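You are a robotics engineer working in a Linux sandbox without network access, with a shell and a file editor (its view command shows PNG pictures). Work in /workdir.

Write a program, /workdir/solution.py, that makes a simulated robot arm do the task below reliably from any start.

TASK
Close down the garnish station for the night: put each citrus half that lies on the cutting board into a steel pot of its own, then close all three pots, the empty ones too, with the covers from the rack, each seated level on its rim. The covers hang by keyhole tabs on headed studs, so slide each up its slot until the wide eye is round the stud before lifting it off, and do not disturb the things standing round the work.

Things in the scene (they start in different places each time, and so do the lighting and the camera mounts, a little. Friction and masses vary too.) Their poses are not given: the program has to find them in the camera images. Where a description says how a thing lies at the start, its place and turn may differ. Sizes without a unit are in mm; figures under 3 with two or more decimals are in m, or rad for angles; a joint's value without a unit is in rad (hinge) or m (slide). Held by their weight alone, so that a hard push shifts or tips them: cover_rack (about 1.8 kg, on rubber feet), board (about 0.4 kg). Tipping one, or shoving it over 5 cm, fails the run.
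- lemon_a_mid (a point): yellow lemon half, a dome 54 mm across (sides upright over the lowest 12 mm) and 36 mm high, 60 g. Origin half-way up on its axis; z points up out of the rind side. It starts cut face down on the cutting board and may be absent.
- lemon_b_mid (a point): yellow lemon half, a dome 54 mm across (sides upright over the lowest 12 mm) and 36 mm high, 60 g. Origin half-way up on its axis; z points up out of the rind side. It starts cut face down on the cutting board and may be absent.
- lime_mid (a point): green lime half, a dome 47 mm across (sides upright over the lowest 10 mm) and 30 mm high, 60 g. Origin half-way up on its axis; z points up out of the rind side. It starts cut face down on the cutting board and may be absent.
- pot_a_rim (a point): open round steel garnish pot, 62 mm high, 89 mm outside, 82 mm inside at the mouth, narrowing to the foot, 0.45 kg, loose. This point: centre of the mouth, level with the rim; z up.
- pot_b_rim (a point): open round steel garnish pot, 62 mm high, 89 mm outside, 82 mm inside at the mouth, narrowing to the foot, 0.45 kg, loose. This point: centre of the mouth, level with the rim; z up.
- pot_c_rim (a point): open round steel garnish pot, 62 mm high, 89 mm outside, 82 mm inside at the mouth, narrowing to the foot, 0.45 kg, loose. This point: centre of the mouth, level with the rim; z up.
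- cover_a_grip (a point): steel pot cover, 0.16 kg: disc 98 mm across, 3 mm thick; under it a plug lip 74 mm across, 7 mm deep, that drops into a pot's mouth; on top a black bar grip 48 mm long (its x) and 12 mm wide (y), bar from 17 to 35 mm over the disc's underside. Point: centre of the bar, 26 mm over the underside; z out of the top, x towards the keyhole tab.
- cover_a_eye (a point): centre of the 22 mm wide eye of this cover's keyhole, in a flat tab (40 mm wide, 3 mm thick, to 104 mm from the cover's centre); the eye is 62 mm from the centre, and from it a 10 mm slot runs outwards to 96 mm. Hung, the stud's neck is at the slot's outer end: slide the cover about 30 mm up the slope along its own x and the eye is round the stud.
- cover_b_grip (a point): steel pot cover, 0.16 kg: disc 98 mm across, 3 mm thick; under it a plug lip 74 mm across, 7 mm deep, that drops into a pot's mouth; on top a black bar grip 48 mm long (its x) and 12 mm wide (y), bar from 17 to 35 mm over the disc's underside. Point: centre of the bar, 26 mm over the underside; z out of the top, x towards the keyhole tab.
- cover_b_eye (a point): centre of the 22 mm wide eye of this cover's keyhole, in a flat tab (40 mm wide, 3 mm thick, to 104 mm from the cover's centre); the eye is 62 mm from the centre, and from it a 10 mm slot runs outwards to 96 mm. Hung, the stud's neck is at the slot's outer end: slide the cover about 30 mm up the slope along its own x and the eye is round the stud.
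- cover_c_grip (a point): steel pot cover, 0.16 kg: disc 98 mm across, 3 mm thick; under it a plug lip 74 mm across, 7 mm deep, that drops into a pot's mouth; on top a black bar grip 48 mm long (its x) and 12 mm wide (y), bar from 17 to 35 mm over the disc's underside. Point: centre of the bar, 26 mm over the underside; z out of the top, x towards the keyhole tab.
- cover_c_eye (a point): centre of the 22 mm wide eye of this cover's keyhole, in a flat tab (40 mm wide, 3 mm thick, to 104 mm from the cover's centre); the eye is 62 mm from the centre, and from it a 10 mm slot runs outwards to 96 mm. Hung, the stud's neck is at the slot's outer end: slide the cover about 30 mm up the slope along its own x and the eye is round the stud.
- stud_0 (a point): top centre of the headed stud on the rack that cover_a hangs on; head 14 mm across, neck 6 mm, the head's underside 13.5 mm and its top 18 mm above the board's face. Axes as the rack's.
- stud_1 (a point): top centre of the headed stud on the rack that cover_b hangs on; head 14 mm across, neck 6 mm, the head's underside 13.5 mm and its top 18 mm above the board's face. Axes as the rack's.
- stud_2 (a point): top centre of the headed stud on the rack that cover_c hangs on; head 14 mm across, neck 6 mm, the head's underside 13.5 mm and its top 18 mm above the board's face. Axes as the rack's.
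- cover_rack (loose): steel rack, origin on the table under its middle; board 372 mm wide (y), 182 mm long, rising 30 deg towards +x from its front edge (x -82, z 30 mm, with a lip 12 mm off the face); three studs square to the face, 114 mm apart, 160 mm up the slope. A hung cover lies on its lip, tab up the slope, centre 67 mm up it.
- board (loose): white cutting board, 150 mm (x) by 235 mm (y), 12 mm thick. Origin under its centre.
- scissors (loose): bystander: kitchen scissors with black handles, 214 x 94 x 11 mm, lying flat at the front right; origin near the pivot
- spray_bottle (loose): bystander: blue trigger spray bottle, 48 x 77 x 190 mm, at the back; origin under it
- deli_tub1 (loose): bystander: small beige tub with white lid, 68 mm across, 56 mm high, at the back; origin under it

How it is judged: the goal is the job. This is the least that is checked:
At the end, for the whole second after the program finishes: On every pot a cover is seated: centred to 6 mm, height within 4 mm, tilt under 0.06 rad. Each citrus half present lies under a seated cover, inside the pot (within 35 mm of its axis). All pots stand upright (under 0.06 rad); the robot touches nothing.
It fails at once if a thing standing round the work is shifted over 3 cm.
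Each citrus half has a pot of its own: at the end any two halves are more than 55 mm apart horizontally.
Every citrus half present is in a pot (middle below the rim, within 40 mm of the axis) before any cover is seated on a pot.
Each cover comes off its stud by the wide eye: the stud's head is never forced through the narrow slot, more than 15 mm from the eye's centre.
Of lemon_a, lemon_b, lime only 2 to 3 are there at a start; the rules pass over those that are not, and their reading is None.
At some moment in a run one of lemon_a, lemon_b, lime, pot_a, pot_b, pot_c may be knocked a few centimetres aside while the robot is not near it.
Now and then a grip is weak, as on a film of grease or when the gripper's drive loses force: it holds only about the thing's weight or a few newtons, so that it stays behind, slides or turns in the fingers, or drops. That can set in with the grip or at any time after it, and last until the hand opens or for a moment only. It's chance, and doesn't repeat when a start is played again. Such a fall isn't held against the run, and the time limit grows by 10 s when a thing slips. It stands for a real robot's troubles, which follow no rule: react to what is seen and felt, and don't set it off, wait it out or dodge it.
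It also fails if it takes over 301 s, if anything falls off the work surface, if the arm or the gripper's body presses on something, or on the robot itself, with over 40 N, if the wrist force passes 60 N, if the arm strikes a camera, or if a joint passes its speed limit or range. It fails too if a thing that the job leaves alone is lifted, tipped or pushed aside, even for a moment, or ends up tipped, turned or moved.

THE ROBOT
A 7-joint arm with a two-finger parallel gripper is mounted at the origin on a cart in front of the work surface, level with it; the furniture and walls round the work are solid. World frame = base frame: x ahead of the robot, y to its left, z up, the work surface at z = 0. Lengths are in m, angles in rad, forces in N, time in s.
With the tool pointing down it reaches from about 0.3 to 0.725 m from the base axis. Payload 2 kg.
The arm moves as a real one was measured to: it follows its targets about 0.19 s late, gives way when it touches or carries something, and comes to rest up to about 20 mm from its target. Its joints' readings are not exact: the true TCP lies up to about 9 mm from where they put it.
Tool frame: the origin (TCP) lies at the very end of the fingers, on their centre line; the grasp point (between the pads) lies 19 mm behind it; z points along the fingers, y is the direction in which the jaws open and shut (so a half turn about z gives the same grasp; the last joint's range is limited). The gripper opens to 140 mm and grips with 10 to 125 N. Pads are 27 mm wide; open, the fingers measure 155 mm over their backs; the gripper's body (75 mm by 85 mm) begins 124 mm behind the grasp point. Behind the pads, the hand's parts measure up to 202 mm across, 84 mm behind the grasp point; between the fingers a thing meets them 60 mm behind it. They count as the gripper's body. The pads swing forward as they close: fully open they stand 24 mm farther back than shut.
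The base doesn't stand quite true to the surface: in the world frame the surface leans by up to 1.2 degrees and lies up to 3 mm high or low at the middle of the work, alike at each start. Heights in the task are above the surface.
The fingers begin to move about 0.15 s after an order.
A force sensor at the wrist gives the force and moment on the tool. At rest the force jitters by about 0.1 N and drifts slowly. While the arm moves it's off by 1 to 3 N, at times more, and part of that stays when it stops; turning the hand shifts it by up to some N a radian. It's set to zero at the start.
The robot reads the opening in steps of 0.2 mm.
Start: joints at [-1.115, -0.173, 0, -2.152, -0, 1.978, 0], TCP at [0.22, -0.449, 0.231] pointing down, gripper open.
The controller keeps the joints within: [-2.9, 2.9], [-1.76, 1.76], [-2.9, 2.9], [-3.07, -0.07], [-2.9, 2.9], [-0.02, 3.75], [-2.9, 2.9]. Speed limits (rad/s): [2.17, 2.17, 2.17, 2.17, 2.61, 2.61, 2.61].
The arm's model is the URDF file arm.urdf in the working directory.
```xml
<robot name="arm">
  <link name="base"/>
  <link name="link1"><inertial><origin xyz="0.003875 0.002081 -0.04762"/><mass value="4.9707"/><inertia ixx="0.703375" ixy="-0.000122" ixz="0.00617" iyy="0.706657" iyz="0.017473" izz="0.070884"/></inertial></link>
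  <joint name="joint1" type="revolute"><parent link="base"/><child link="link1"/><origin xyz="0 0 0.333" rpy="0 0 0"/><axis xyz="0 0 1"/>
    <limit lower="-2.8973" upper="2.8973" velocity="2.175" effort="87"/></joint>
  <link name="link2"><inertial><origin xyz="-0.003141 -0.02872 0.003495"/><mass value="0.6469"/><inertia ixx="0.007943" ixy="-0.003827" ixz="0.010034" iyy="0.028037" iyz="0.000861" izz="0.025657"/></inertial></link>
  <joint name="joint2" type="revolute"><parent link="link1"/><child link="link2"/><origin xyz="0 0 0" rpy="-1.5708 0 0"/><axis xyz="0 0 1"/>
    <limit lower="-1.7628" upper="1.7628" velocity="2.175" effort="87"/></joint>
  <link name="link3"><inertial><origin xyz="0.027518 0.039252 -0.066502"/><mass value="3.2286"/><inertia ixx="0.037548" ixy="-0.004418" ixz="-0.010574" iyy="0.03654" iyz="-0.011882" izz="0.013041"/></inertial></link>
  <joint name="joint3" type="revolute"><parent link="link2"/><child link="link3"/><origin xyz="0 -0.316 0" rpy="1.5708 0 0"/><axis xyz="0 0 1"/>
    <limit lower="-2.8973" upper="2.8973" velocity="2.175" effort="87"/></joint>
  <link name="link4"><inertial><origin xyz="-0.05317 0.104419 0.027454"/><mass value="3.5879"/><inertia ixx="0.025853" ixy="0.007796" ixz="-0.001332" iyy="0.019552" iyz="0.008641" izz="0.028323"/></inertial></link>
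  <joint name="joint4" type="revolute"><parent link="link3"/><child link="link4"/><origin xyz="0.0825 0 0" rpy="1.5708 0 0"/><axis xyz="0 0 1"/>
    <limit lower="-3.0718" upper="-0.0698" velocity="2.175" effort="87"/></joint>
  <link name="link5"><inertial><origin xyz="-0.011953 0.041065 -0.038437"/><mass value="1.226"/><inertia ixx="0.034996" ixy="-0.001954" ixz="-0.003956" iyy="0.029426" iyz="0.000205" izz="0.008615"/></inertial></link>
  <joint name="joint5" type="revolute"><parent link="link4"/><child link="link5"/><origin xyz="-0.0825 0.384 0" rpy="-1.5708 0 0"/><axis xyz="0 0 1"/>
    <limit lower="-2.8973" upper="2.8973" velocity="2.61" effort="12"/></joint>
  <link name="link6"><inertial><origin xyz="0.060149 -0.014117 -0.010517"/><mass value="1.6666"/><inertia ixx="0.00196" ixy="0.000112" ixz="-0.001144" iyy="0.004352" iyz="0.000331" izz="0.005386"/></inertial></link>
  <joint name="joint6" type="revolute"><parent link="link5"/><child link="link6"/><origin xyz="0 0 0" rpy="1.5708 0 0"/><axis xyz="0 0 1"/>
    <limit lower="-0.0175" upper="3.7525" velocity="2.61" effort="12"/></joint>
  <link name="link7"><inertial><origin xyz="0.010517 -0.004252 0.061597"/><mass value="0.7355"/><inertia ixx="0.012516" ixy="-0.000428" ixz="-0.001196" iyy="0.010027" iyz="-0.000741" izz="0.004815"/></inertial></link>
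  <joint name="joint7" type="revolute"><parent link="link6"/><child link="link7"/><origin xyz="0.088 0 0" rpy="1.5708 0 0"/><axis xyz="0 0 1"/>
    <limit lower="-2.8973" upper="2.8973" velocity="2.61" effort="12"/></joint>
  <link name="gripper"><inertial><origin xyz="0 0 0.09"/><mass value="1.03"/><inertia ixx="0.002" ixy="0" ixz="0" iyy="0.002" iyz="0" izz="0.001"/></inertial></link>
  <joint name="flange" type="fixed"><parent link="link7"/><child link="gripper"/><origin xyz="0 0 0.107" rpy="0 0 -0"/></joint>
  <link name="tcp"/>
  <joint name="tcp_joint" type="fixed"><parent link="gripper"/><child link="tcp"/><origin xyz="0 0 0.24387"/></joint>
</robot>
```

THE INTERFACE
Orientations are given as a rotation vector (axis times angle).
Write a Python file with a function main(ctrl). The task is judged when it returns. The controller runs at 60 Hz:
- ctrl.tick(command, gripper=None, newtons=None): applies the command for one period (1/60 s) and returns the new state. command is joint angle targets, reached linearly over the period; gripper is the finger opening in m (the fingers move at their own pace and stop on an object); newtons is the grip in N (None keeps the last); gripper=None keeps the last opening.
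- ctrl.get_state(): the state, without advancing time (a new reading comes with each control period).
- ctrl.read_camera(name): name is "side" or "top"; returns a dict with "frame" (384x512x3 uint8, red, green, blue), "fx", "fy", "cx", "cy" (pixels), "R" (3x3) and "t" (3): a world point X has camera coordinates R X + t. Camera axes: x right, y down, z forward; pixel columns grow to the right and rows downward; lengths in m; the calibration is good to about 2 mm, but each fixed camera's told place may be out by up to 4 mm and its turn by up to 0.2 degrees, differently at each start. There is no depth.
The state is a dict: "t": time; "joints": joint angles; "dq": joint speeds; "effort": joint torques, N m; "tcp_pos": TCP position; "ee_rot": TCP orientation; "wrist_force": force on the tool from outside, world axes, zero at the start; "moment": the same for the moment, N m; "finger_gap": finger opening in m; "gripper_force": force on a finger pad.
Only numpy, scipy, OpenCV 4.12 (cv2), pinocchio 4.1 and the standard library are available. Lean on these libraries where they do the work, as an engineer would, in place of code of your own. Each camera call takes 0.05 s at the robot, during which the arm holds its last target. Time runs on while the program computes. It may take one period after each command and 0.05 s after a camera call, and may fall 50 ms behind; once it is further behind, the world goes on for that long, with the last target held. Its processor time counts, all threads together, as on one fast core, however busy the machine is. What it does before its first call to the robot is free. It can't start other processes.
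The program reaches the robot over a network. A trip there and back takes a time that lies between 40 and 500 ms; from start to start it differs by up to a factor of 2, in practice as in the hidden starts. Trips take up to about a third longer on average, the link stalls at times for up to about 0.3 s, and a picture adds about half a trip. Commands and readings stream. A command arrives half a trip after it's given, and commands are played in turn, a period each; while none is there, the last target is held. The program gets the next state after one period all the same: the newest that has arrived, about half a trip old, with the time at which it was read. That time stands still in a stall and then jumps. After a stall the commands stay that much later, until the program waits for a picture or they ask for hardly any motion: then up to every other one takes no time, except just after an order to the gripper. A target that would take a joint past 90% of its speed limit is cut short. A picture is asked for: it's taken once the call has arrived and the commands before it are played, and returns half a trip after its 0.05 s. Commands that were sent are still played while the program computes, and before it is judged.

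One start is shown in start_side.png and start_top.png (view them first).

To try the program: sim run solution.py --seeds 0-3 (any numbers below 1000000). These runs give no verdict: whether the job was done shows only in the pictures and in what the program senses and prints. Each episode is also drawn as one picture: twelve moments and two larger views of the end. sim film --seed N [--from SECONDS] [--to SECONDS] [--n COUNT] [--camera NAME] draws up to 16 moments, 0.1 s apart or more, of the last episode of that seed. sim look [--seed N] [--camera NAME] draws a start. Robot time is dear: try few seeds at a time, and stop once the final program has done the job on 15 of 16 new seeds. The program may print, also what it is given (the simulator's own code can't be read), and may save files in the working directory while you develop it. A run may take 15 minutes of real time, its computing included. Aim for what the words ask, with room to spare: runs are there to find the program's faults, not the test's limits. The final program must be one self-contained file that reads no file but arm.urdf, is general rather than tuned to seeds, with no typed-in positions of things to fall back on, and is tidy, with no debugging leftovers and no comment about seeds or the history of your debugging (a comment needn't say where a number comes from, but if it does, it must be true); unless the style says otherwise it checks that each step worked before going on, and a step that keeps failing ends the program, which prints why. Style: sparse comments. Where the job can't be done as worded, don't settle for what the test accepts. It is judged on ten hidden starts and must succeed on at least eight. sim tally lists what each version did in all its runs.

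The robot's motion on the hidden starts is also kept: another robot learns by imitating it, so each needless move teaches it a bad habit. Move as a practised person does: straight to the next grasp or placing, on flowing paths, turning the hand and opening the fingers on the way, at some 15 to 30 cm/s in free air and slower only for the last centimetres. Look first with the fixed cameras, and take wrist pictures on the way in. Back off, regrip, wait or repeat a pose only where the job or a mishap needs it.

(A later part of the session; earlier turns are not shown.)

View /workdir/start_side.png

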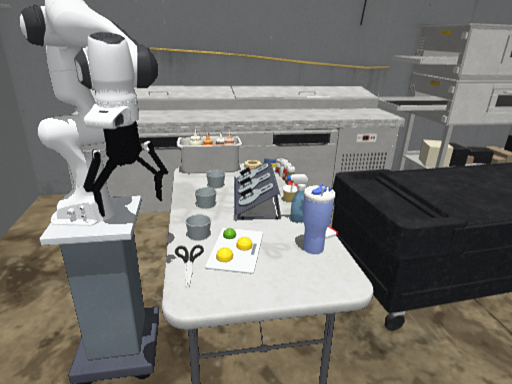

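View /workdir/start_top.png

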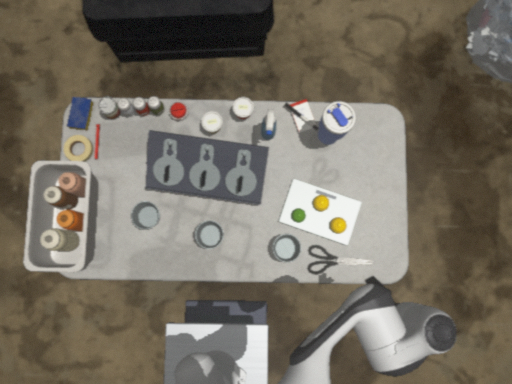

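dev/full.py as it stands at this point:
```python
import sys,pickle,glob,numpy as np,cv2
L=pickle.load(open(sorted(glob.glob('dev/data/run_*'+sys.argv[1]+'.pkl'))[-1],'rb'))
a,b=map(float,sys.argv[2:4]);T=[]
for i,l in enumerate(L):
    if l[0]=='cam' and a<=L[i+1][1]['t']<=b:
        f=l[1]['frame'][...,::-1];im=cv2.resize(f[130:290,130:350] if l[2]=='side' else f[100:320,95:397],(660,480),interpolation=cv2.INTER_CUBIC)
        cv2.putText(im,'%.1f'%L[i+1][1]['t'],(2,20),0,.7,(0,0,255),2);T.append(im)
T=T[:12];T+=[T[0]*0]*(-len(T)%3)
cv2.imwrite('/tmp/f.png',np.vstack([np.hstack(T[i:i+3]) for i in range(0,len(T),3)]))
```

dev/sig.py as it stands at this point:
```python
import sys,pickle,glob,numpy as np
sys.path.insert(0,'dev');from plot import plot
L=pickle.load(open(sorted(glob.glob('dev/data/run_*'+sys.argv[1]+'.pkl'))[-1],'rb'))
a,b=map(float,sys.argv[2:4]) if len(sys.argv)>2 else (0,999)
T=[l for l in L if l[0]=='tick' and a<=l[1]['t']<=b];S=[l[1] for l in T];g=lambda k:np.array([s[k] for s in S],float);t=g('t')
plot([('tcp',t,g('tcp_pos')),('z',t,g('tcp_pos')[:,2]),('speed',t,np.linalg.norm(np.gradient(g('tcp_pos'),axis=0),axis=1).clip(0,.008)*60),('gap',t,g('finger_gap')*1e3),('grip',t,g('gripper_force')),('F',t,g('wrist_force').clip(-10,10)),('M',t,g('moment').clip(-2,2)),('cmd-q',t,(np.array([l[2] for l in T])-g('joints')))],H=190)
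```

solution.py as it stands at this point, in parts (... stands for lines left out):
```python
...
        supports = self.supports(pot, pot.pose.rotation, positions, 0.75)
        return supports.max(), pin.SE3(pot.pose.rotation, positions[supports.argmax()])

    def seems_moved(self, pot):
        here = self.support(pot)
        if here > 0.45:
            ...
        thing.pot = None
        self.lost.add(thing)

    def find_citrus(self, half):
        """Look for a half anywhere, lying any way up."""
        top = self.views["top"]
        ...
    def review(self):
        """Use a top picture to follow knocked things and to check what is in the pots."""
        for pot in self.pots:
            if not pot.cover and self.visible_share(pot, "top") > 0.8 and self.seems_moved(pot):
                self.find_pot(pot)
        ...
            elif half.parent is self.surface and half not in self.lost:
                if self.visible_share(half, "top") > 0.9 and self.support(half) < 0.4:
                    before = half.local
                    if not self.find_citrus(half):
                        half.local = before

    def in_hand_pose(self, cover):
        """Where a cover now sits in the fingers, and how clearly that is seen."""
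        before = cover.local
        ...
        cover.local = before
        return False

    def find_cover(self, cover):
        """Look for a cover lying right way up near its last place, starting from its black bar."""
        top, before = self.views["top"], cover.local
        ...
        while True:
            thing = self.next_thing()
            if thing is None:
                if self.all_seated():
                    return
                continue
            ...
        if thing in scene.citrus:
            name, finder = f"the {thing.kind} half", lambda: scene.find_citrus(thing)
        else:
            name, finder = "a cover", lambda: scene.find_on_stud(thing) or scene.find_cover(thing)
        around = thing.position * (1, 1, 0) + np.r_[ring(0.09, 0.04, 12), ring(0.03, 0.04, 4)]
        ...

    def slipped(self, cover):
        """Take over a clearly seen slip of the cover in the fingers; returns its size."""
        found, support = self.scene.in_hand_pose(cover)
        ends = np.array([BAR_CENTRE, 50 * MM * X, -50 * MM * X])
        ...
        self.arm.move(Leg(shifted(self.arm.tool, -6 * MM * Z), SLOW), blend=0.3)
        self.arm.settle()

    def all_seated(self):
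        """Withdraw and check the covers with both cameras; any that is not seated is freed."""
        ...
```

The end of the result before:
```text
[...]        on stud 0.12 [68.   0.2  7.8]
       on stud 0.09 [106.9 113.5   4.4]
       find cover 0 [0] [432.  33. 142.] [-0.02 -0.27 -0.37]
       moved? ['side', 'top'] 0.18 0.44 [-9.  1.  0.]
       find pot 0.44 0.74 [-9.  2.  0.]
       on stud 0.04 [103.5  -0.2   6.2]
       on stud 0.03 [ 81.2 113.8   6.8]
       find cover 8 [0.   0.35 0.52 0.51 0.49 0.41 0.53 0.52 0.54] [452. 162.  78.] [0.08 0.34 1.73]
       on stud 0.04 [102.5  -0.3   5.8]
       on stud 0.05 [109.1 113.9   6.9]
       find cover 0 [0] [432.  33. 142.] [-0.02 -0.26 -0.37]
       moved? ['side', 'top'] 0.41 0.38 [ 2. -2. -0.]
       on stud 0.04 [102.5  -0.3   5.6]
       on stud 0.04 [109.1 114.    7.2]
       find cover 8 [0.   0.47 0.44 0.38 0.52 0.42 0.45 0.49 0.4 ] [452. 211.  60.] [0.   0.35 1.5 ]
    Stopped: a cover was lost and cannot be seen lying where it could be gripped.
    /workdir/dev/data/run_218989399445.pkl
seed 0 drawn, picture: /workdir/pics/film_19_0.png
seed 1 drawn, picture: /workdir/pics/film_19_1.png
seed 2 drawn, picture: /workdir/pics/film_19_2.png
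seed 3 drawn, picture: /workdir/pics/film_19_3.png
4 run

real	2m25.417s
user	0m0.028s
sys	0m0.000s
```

```bash
cd /workdir; python3 dev/full.py 9657 42 60; cp /tmp/f.png /tmp/f1.png; python3 dev/full.py 9445 39.5 54; python3 dev/sig.py 9657 27 42
```

View /tmp/f1.png

View /tmp/f.png

View /tmp/p.png

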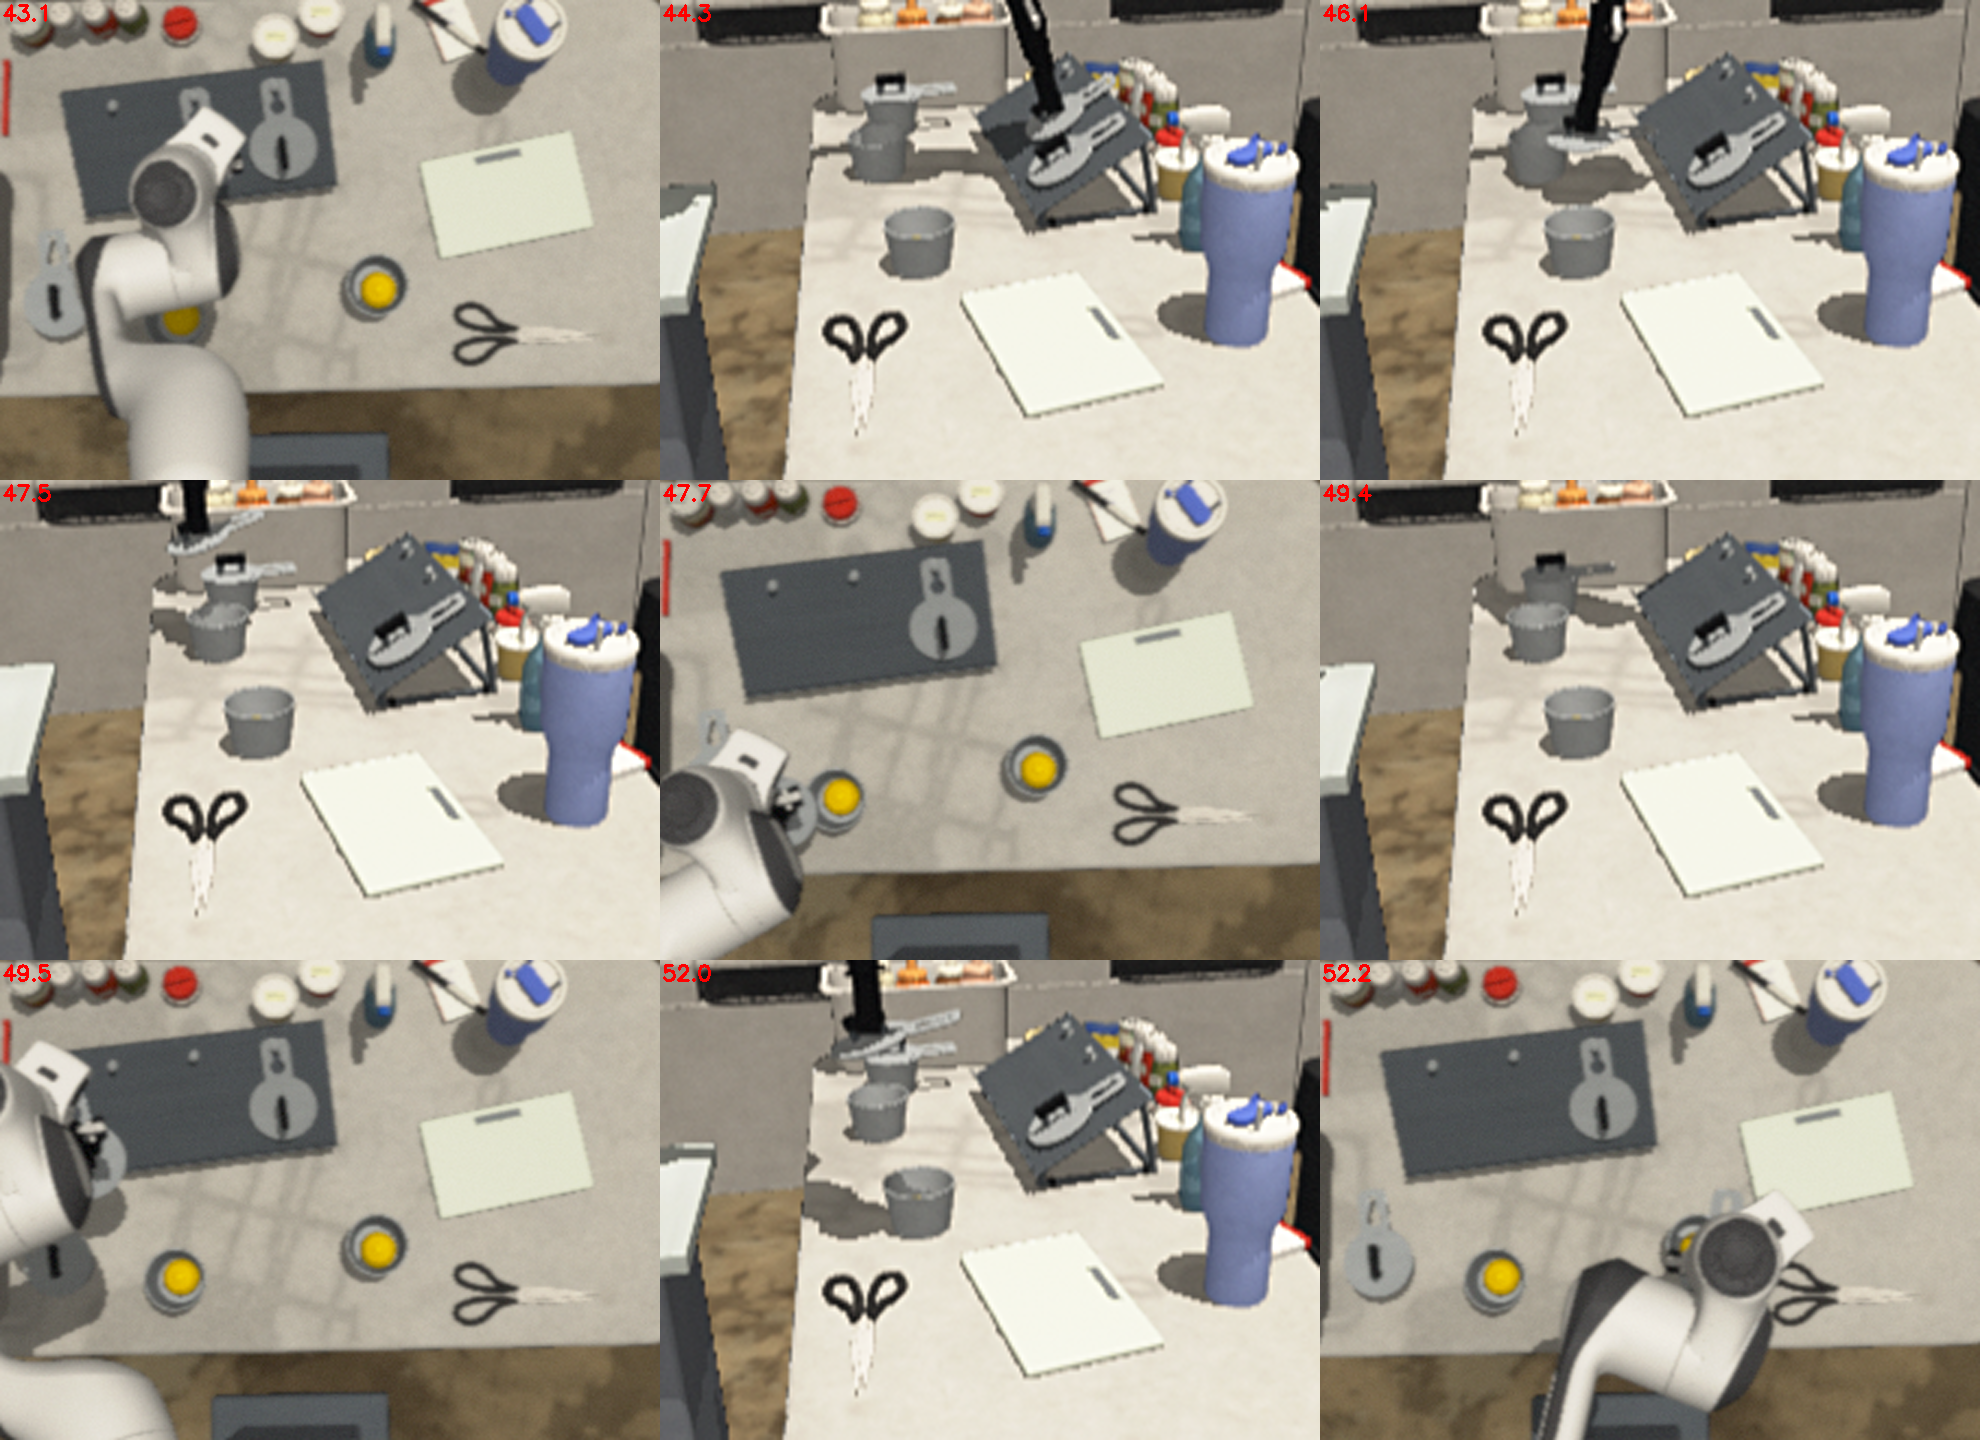

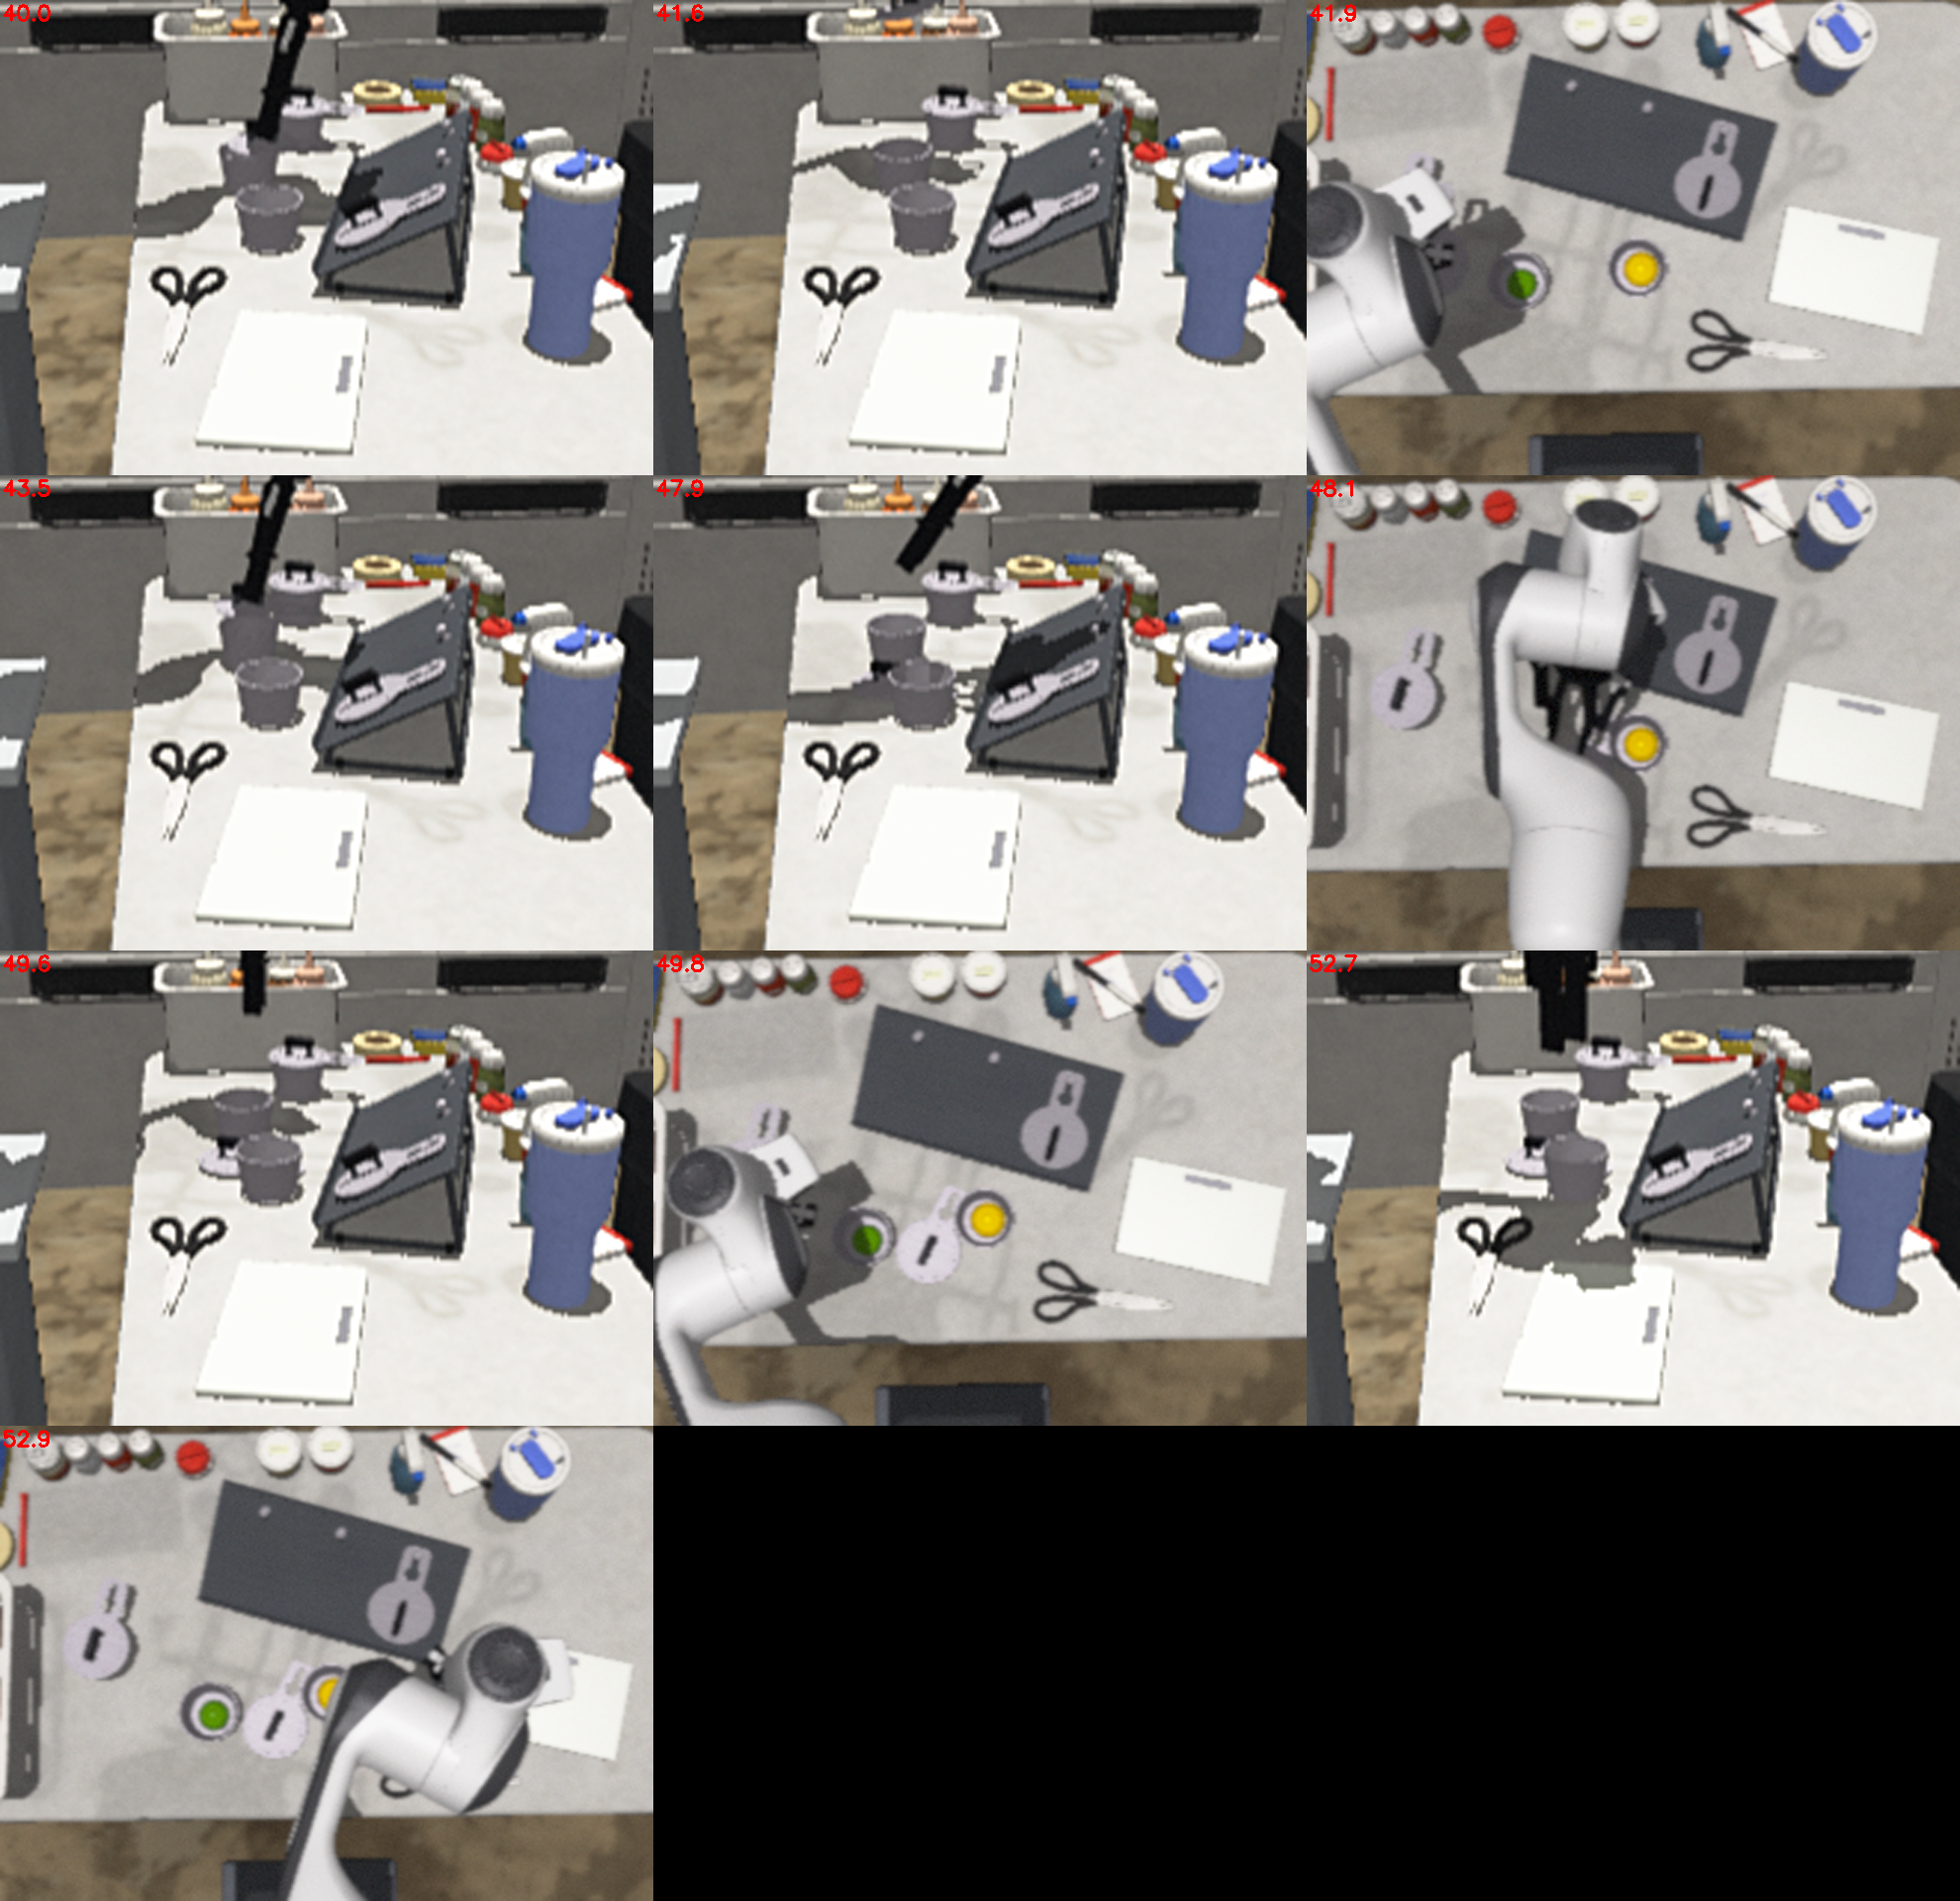

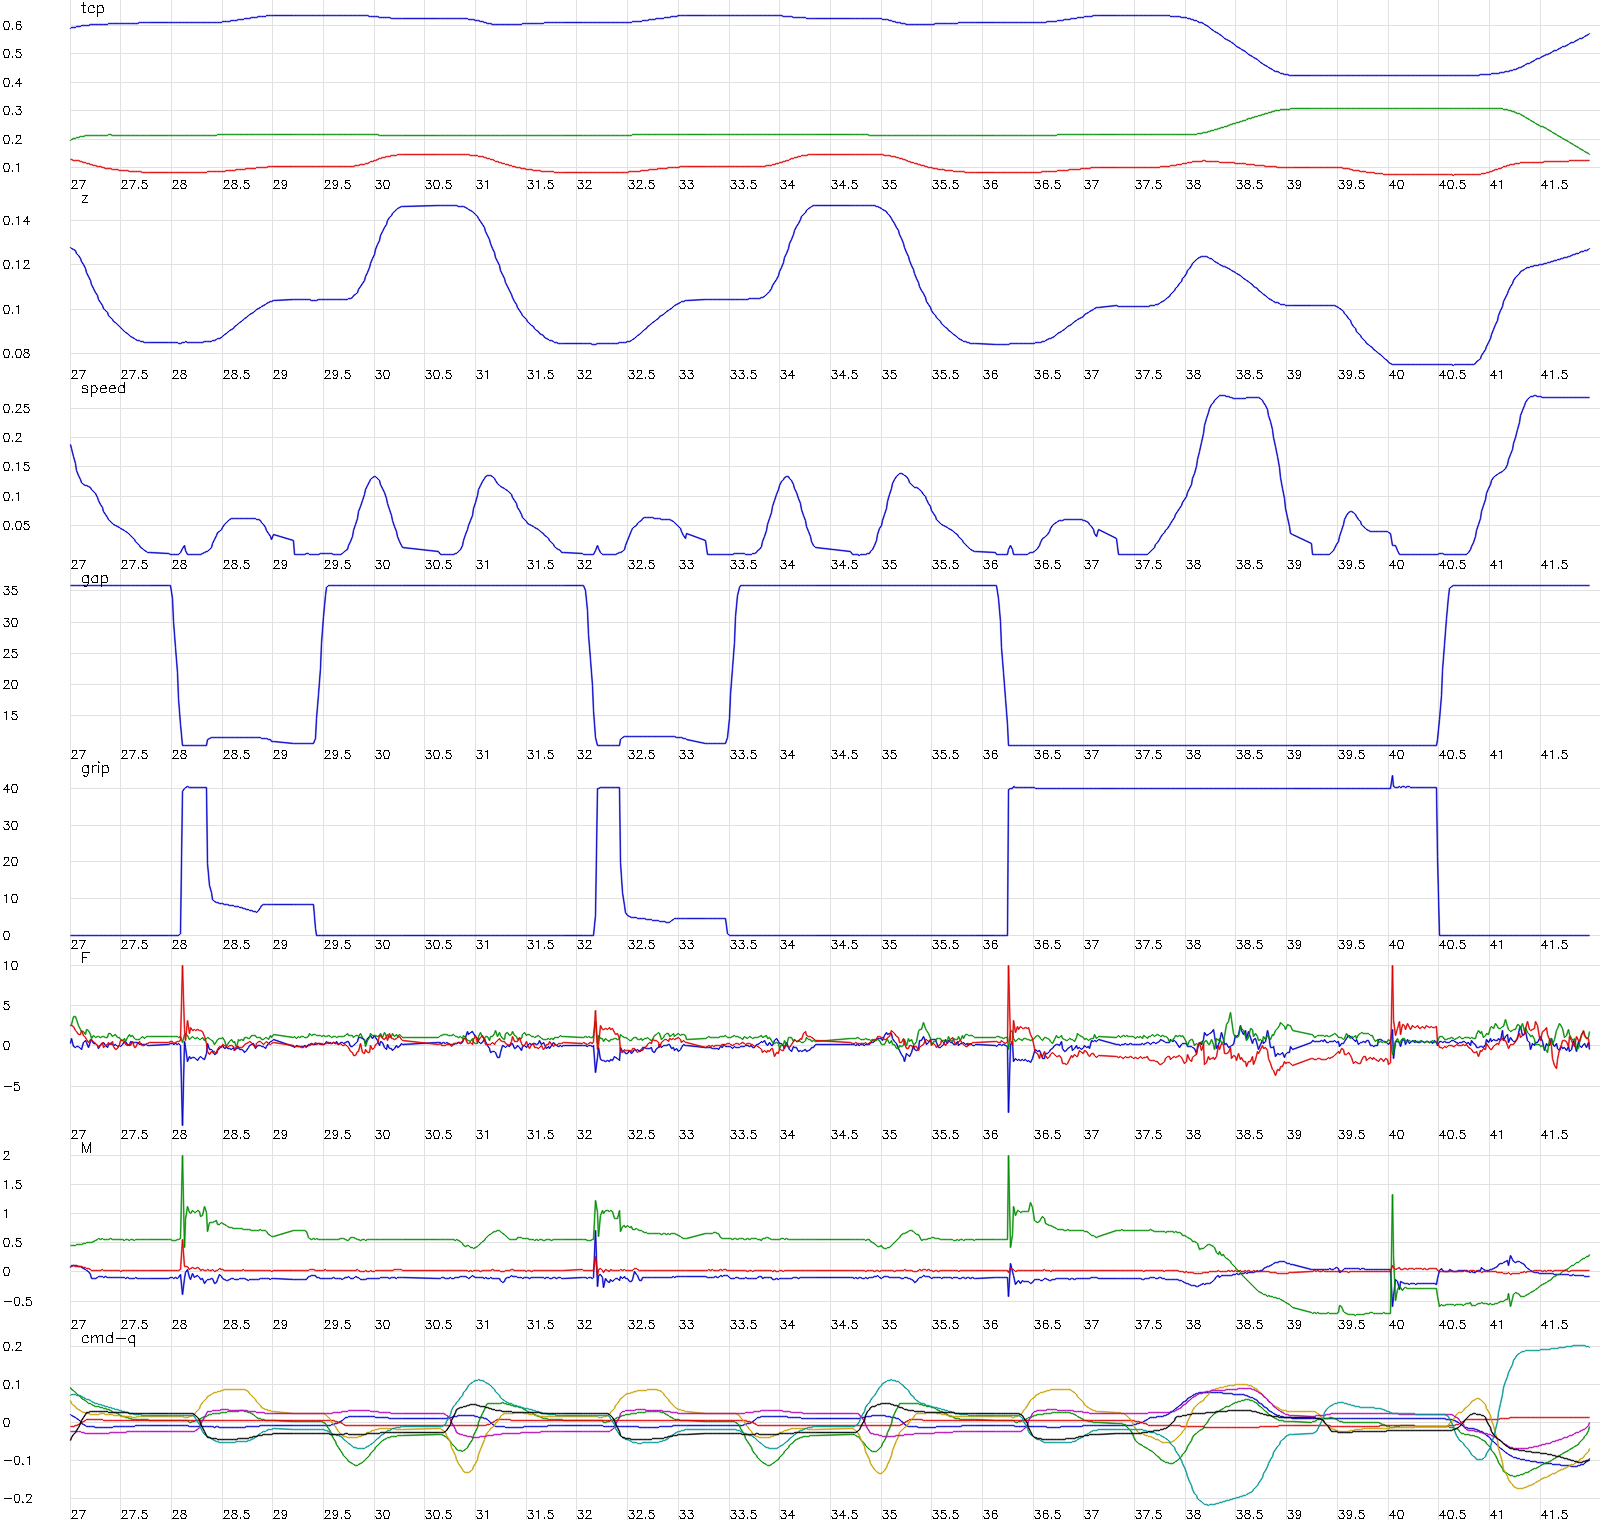

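```bash
cd /workdir; mkdir -p dev/snap; cat > dev/snap.py <<'E'
import pickle,sys,glob,io,contextlib
sys.path.insert(0,'/workdir')
import solution as S
def hook(store):
    def wrap(cls,name):
        f=getattr(cls,name)
        def g(self,*a,**k):
            sc=self if cls is S.Scene else self.scene
            store(name,sc,a);return f(self,*a,**k)
        setattr(cls,name,g)
    for n in ('find_cover','in_hand_pose','find_pot','seems_moved','find_citrus','check_seat'):
        if hasattr(S.Scene,n): wrap(S.Scene,n)
    if not hasattr(S.Scene,'check_seat'):
        f=S.Scene.fit
        def fit(self,t,sig,rounds=2):
            if sys._getframe(1).f_code.co_name=='all_seated': store('check_seat',self,(t,))
            return f(self,t,sig,rounds)
        S.Scene.fit=fit
class Replay:
    def __init__(s,L): s.L=L;s.i=0;s.t=0
    def nxt(s,k):
        l=s.L[s.i];assert l[0]==k,(k,l[0],s.i);s.i+=1
        if k!='cam': s.t=l[1]['t']
        return l[1]
    def get_state(s): return s.nxt('get')
    def tick(s,*a,**k): return s.nxt('tick')
    def read_camera(s,n): return s.nxt('cam')
if __name__=='__main__':
    def store(name,sc,a):
        if name=='seems_moved' and list(sc.views)!=['side']: return
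        idx=[sc.pots,sc.citrus,sc.covers];n=[l.index(a[0]) for l in idx if a[0] in l][0]
        lv=sc.last_views;sc.last_views={}
        pickle.dump((sc,a),open(f'dev/snap/{name}_{key}_{r.t:05.1f}_{n}.pkl','wb'));sc.last_views=lv
    hook(store)
    for key in sys.argv[1:]:
        r=Replay(pickle.load(open(glob.glob(f'dev/data/run_*{key}.pkl')[0],'rb')))
        try:
            with contextlib.redirect_stdout(io.StringIO()): S.main(r)
        except Exception as e: print(key,'diverged',r.t,repr(e))
E
python3 dev/snap.py 4750 9657 2237 9445; ls dev/snap | wc -l; du -sh dev/snap; df -h /workdir | tail -1
cat > dev/show.py <<'E'
import sys,glob,pickle,time;sys.path.insert(0,'/workdir')
from solution import *
np.set_printoptions(precision=2,suppress=True,linewidth=190)
def load(f):
    sc,a=pickle.load(open(f,'rb'));sc.repaint();return sc,a[0]
def tile(sc,t,name,label,size=330,k=6):
    v=sc.views[name];c=v.project(t.pose.act(np.array([.02 if isinstance(t,Cover) else 0,0,.02])));A=np.array([[k,0,size/2-k*c[0]],[0,k,size/2-k*c[1]]])
    im=cv2.warpAffine(v.rgb[...,::-1].astype(np.uint8),A,(size,size),flags=cv2.INTER_CUBIC)
    o=t.outline(v,t.pose);P=placed(t.pose,o.points)
    for u,s in zip(v.project(P)*k+A[:,2],v.in_sight(P,t)): cv2.circle(im,tuple(np.round(u).astype(int)),1 if s else 0,(0,0,255) if s else (255,0,0),-1)
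    cv2.putText(im,label,(2,14),0,.45,(0,160,0),1);return im
def sheet(T,n=6,fn='/tmp/f.png'):
    T=T+[T[0]*0]*(-len(T)%n);cv2.imwrite(fn,np.vstack([np.hstack(T[i:i+n]) for i in range(0,len(T),n)]))
if __name__=='__main__':
    T=[]
    for f in sorted(glob.glob('dev/snap/in_hand*')+glob.glob('dev/snap/check_seat*')):
        sc,t=load(f)
        for n in sc.views: T.append(tile(sc,t,n,f[-18:-4]))
    sheet(T)
E
python3 dev/show.py
```

View /tmp/f.png

```text
45
241M	dev/snap
/dev/vda        252G  2.5G   79G   4% /
```

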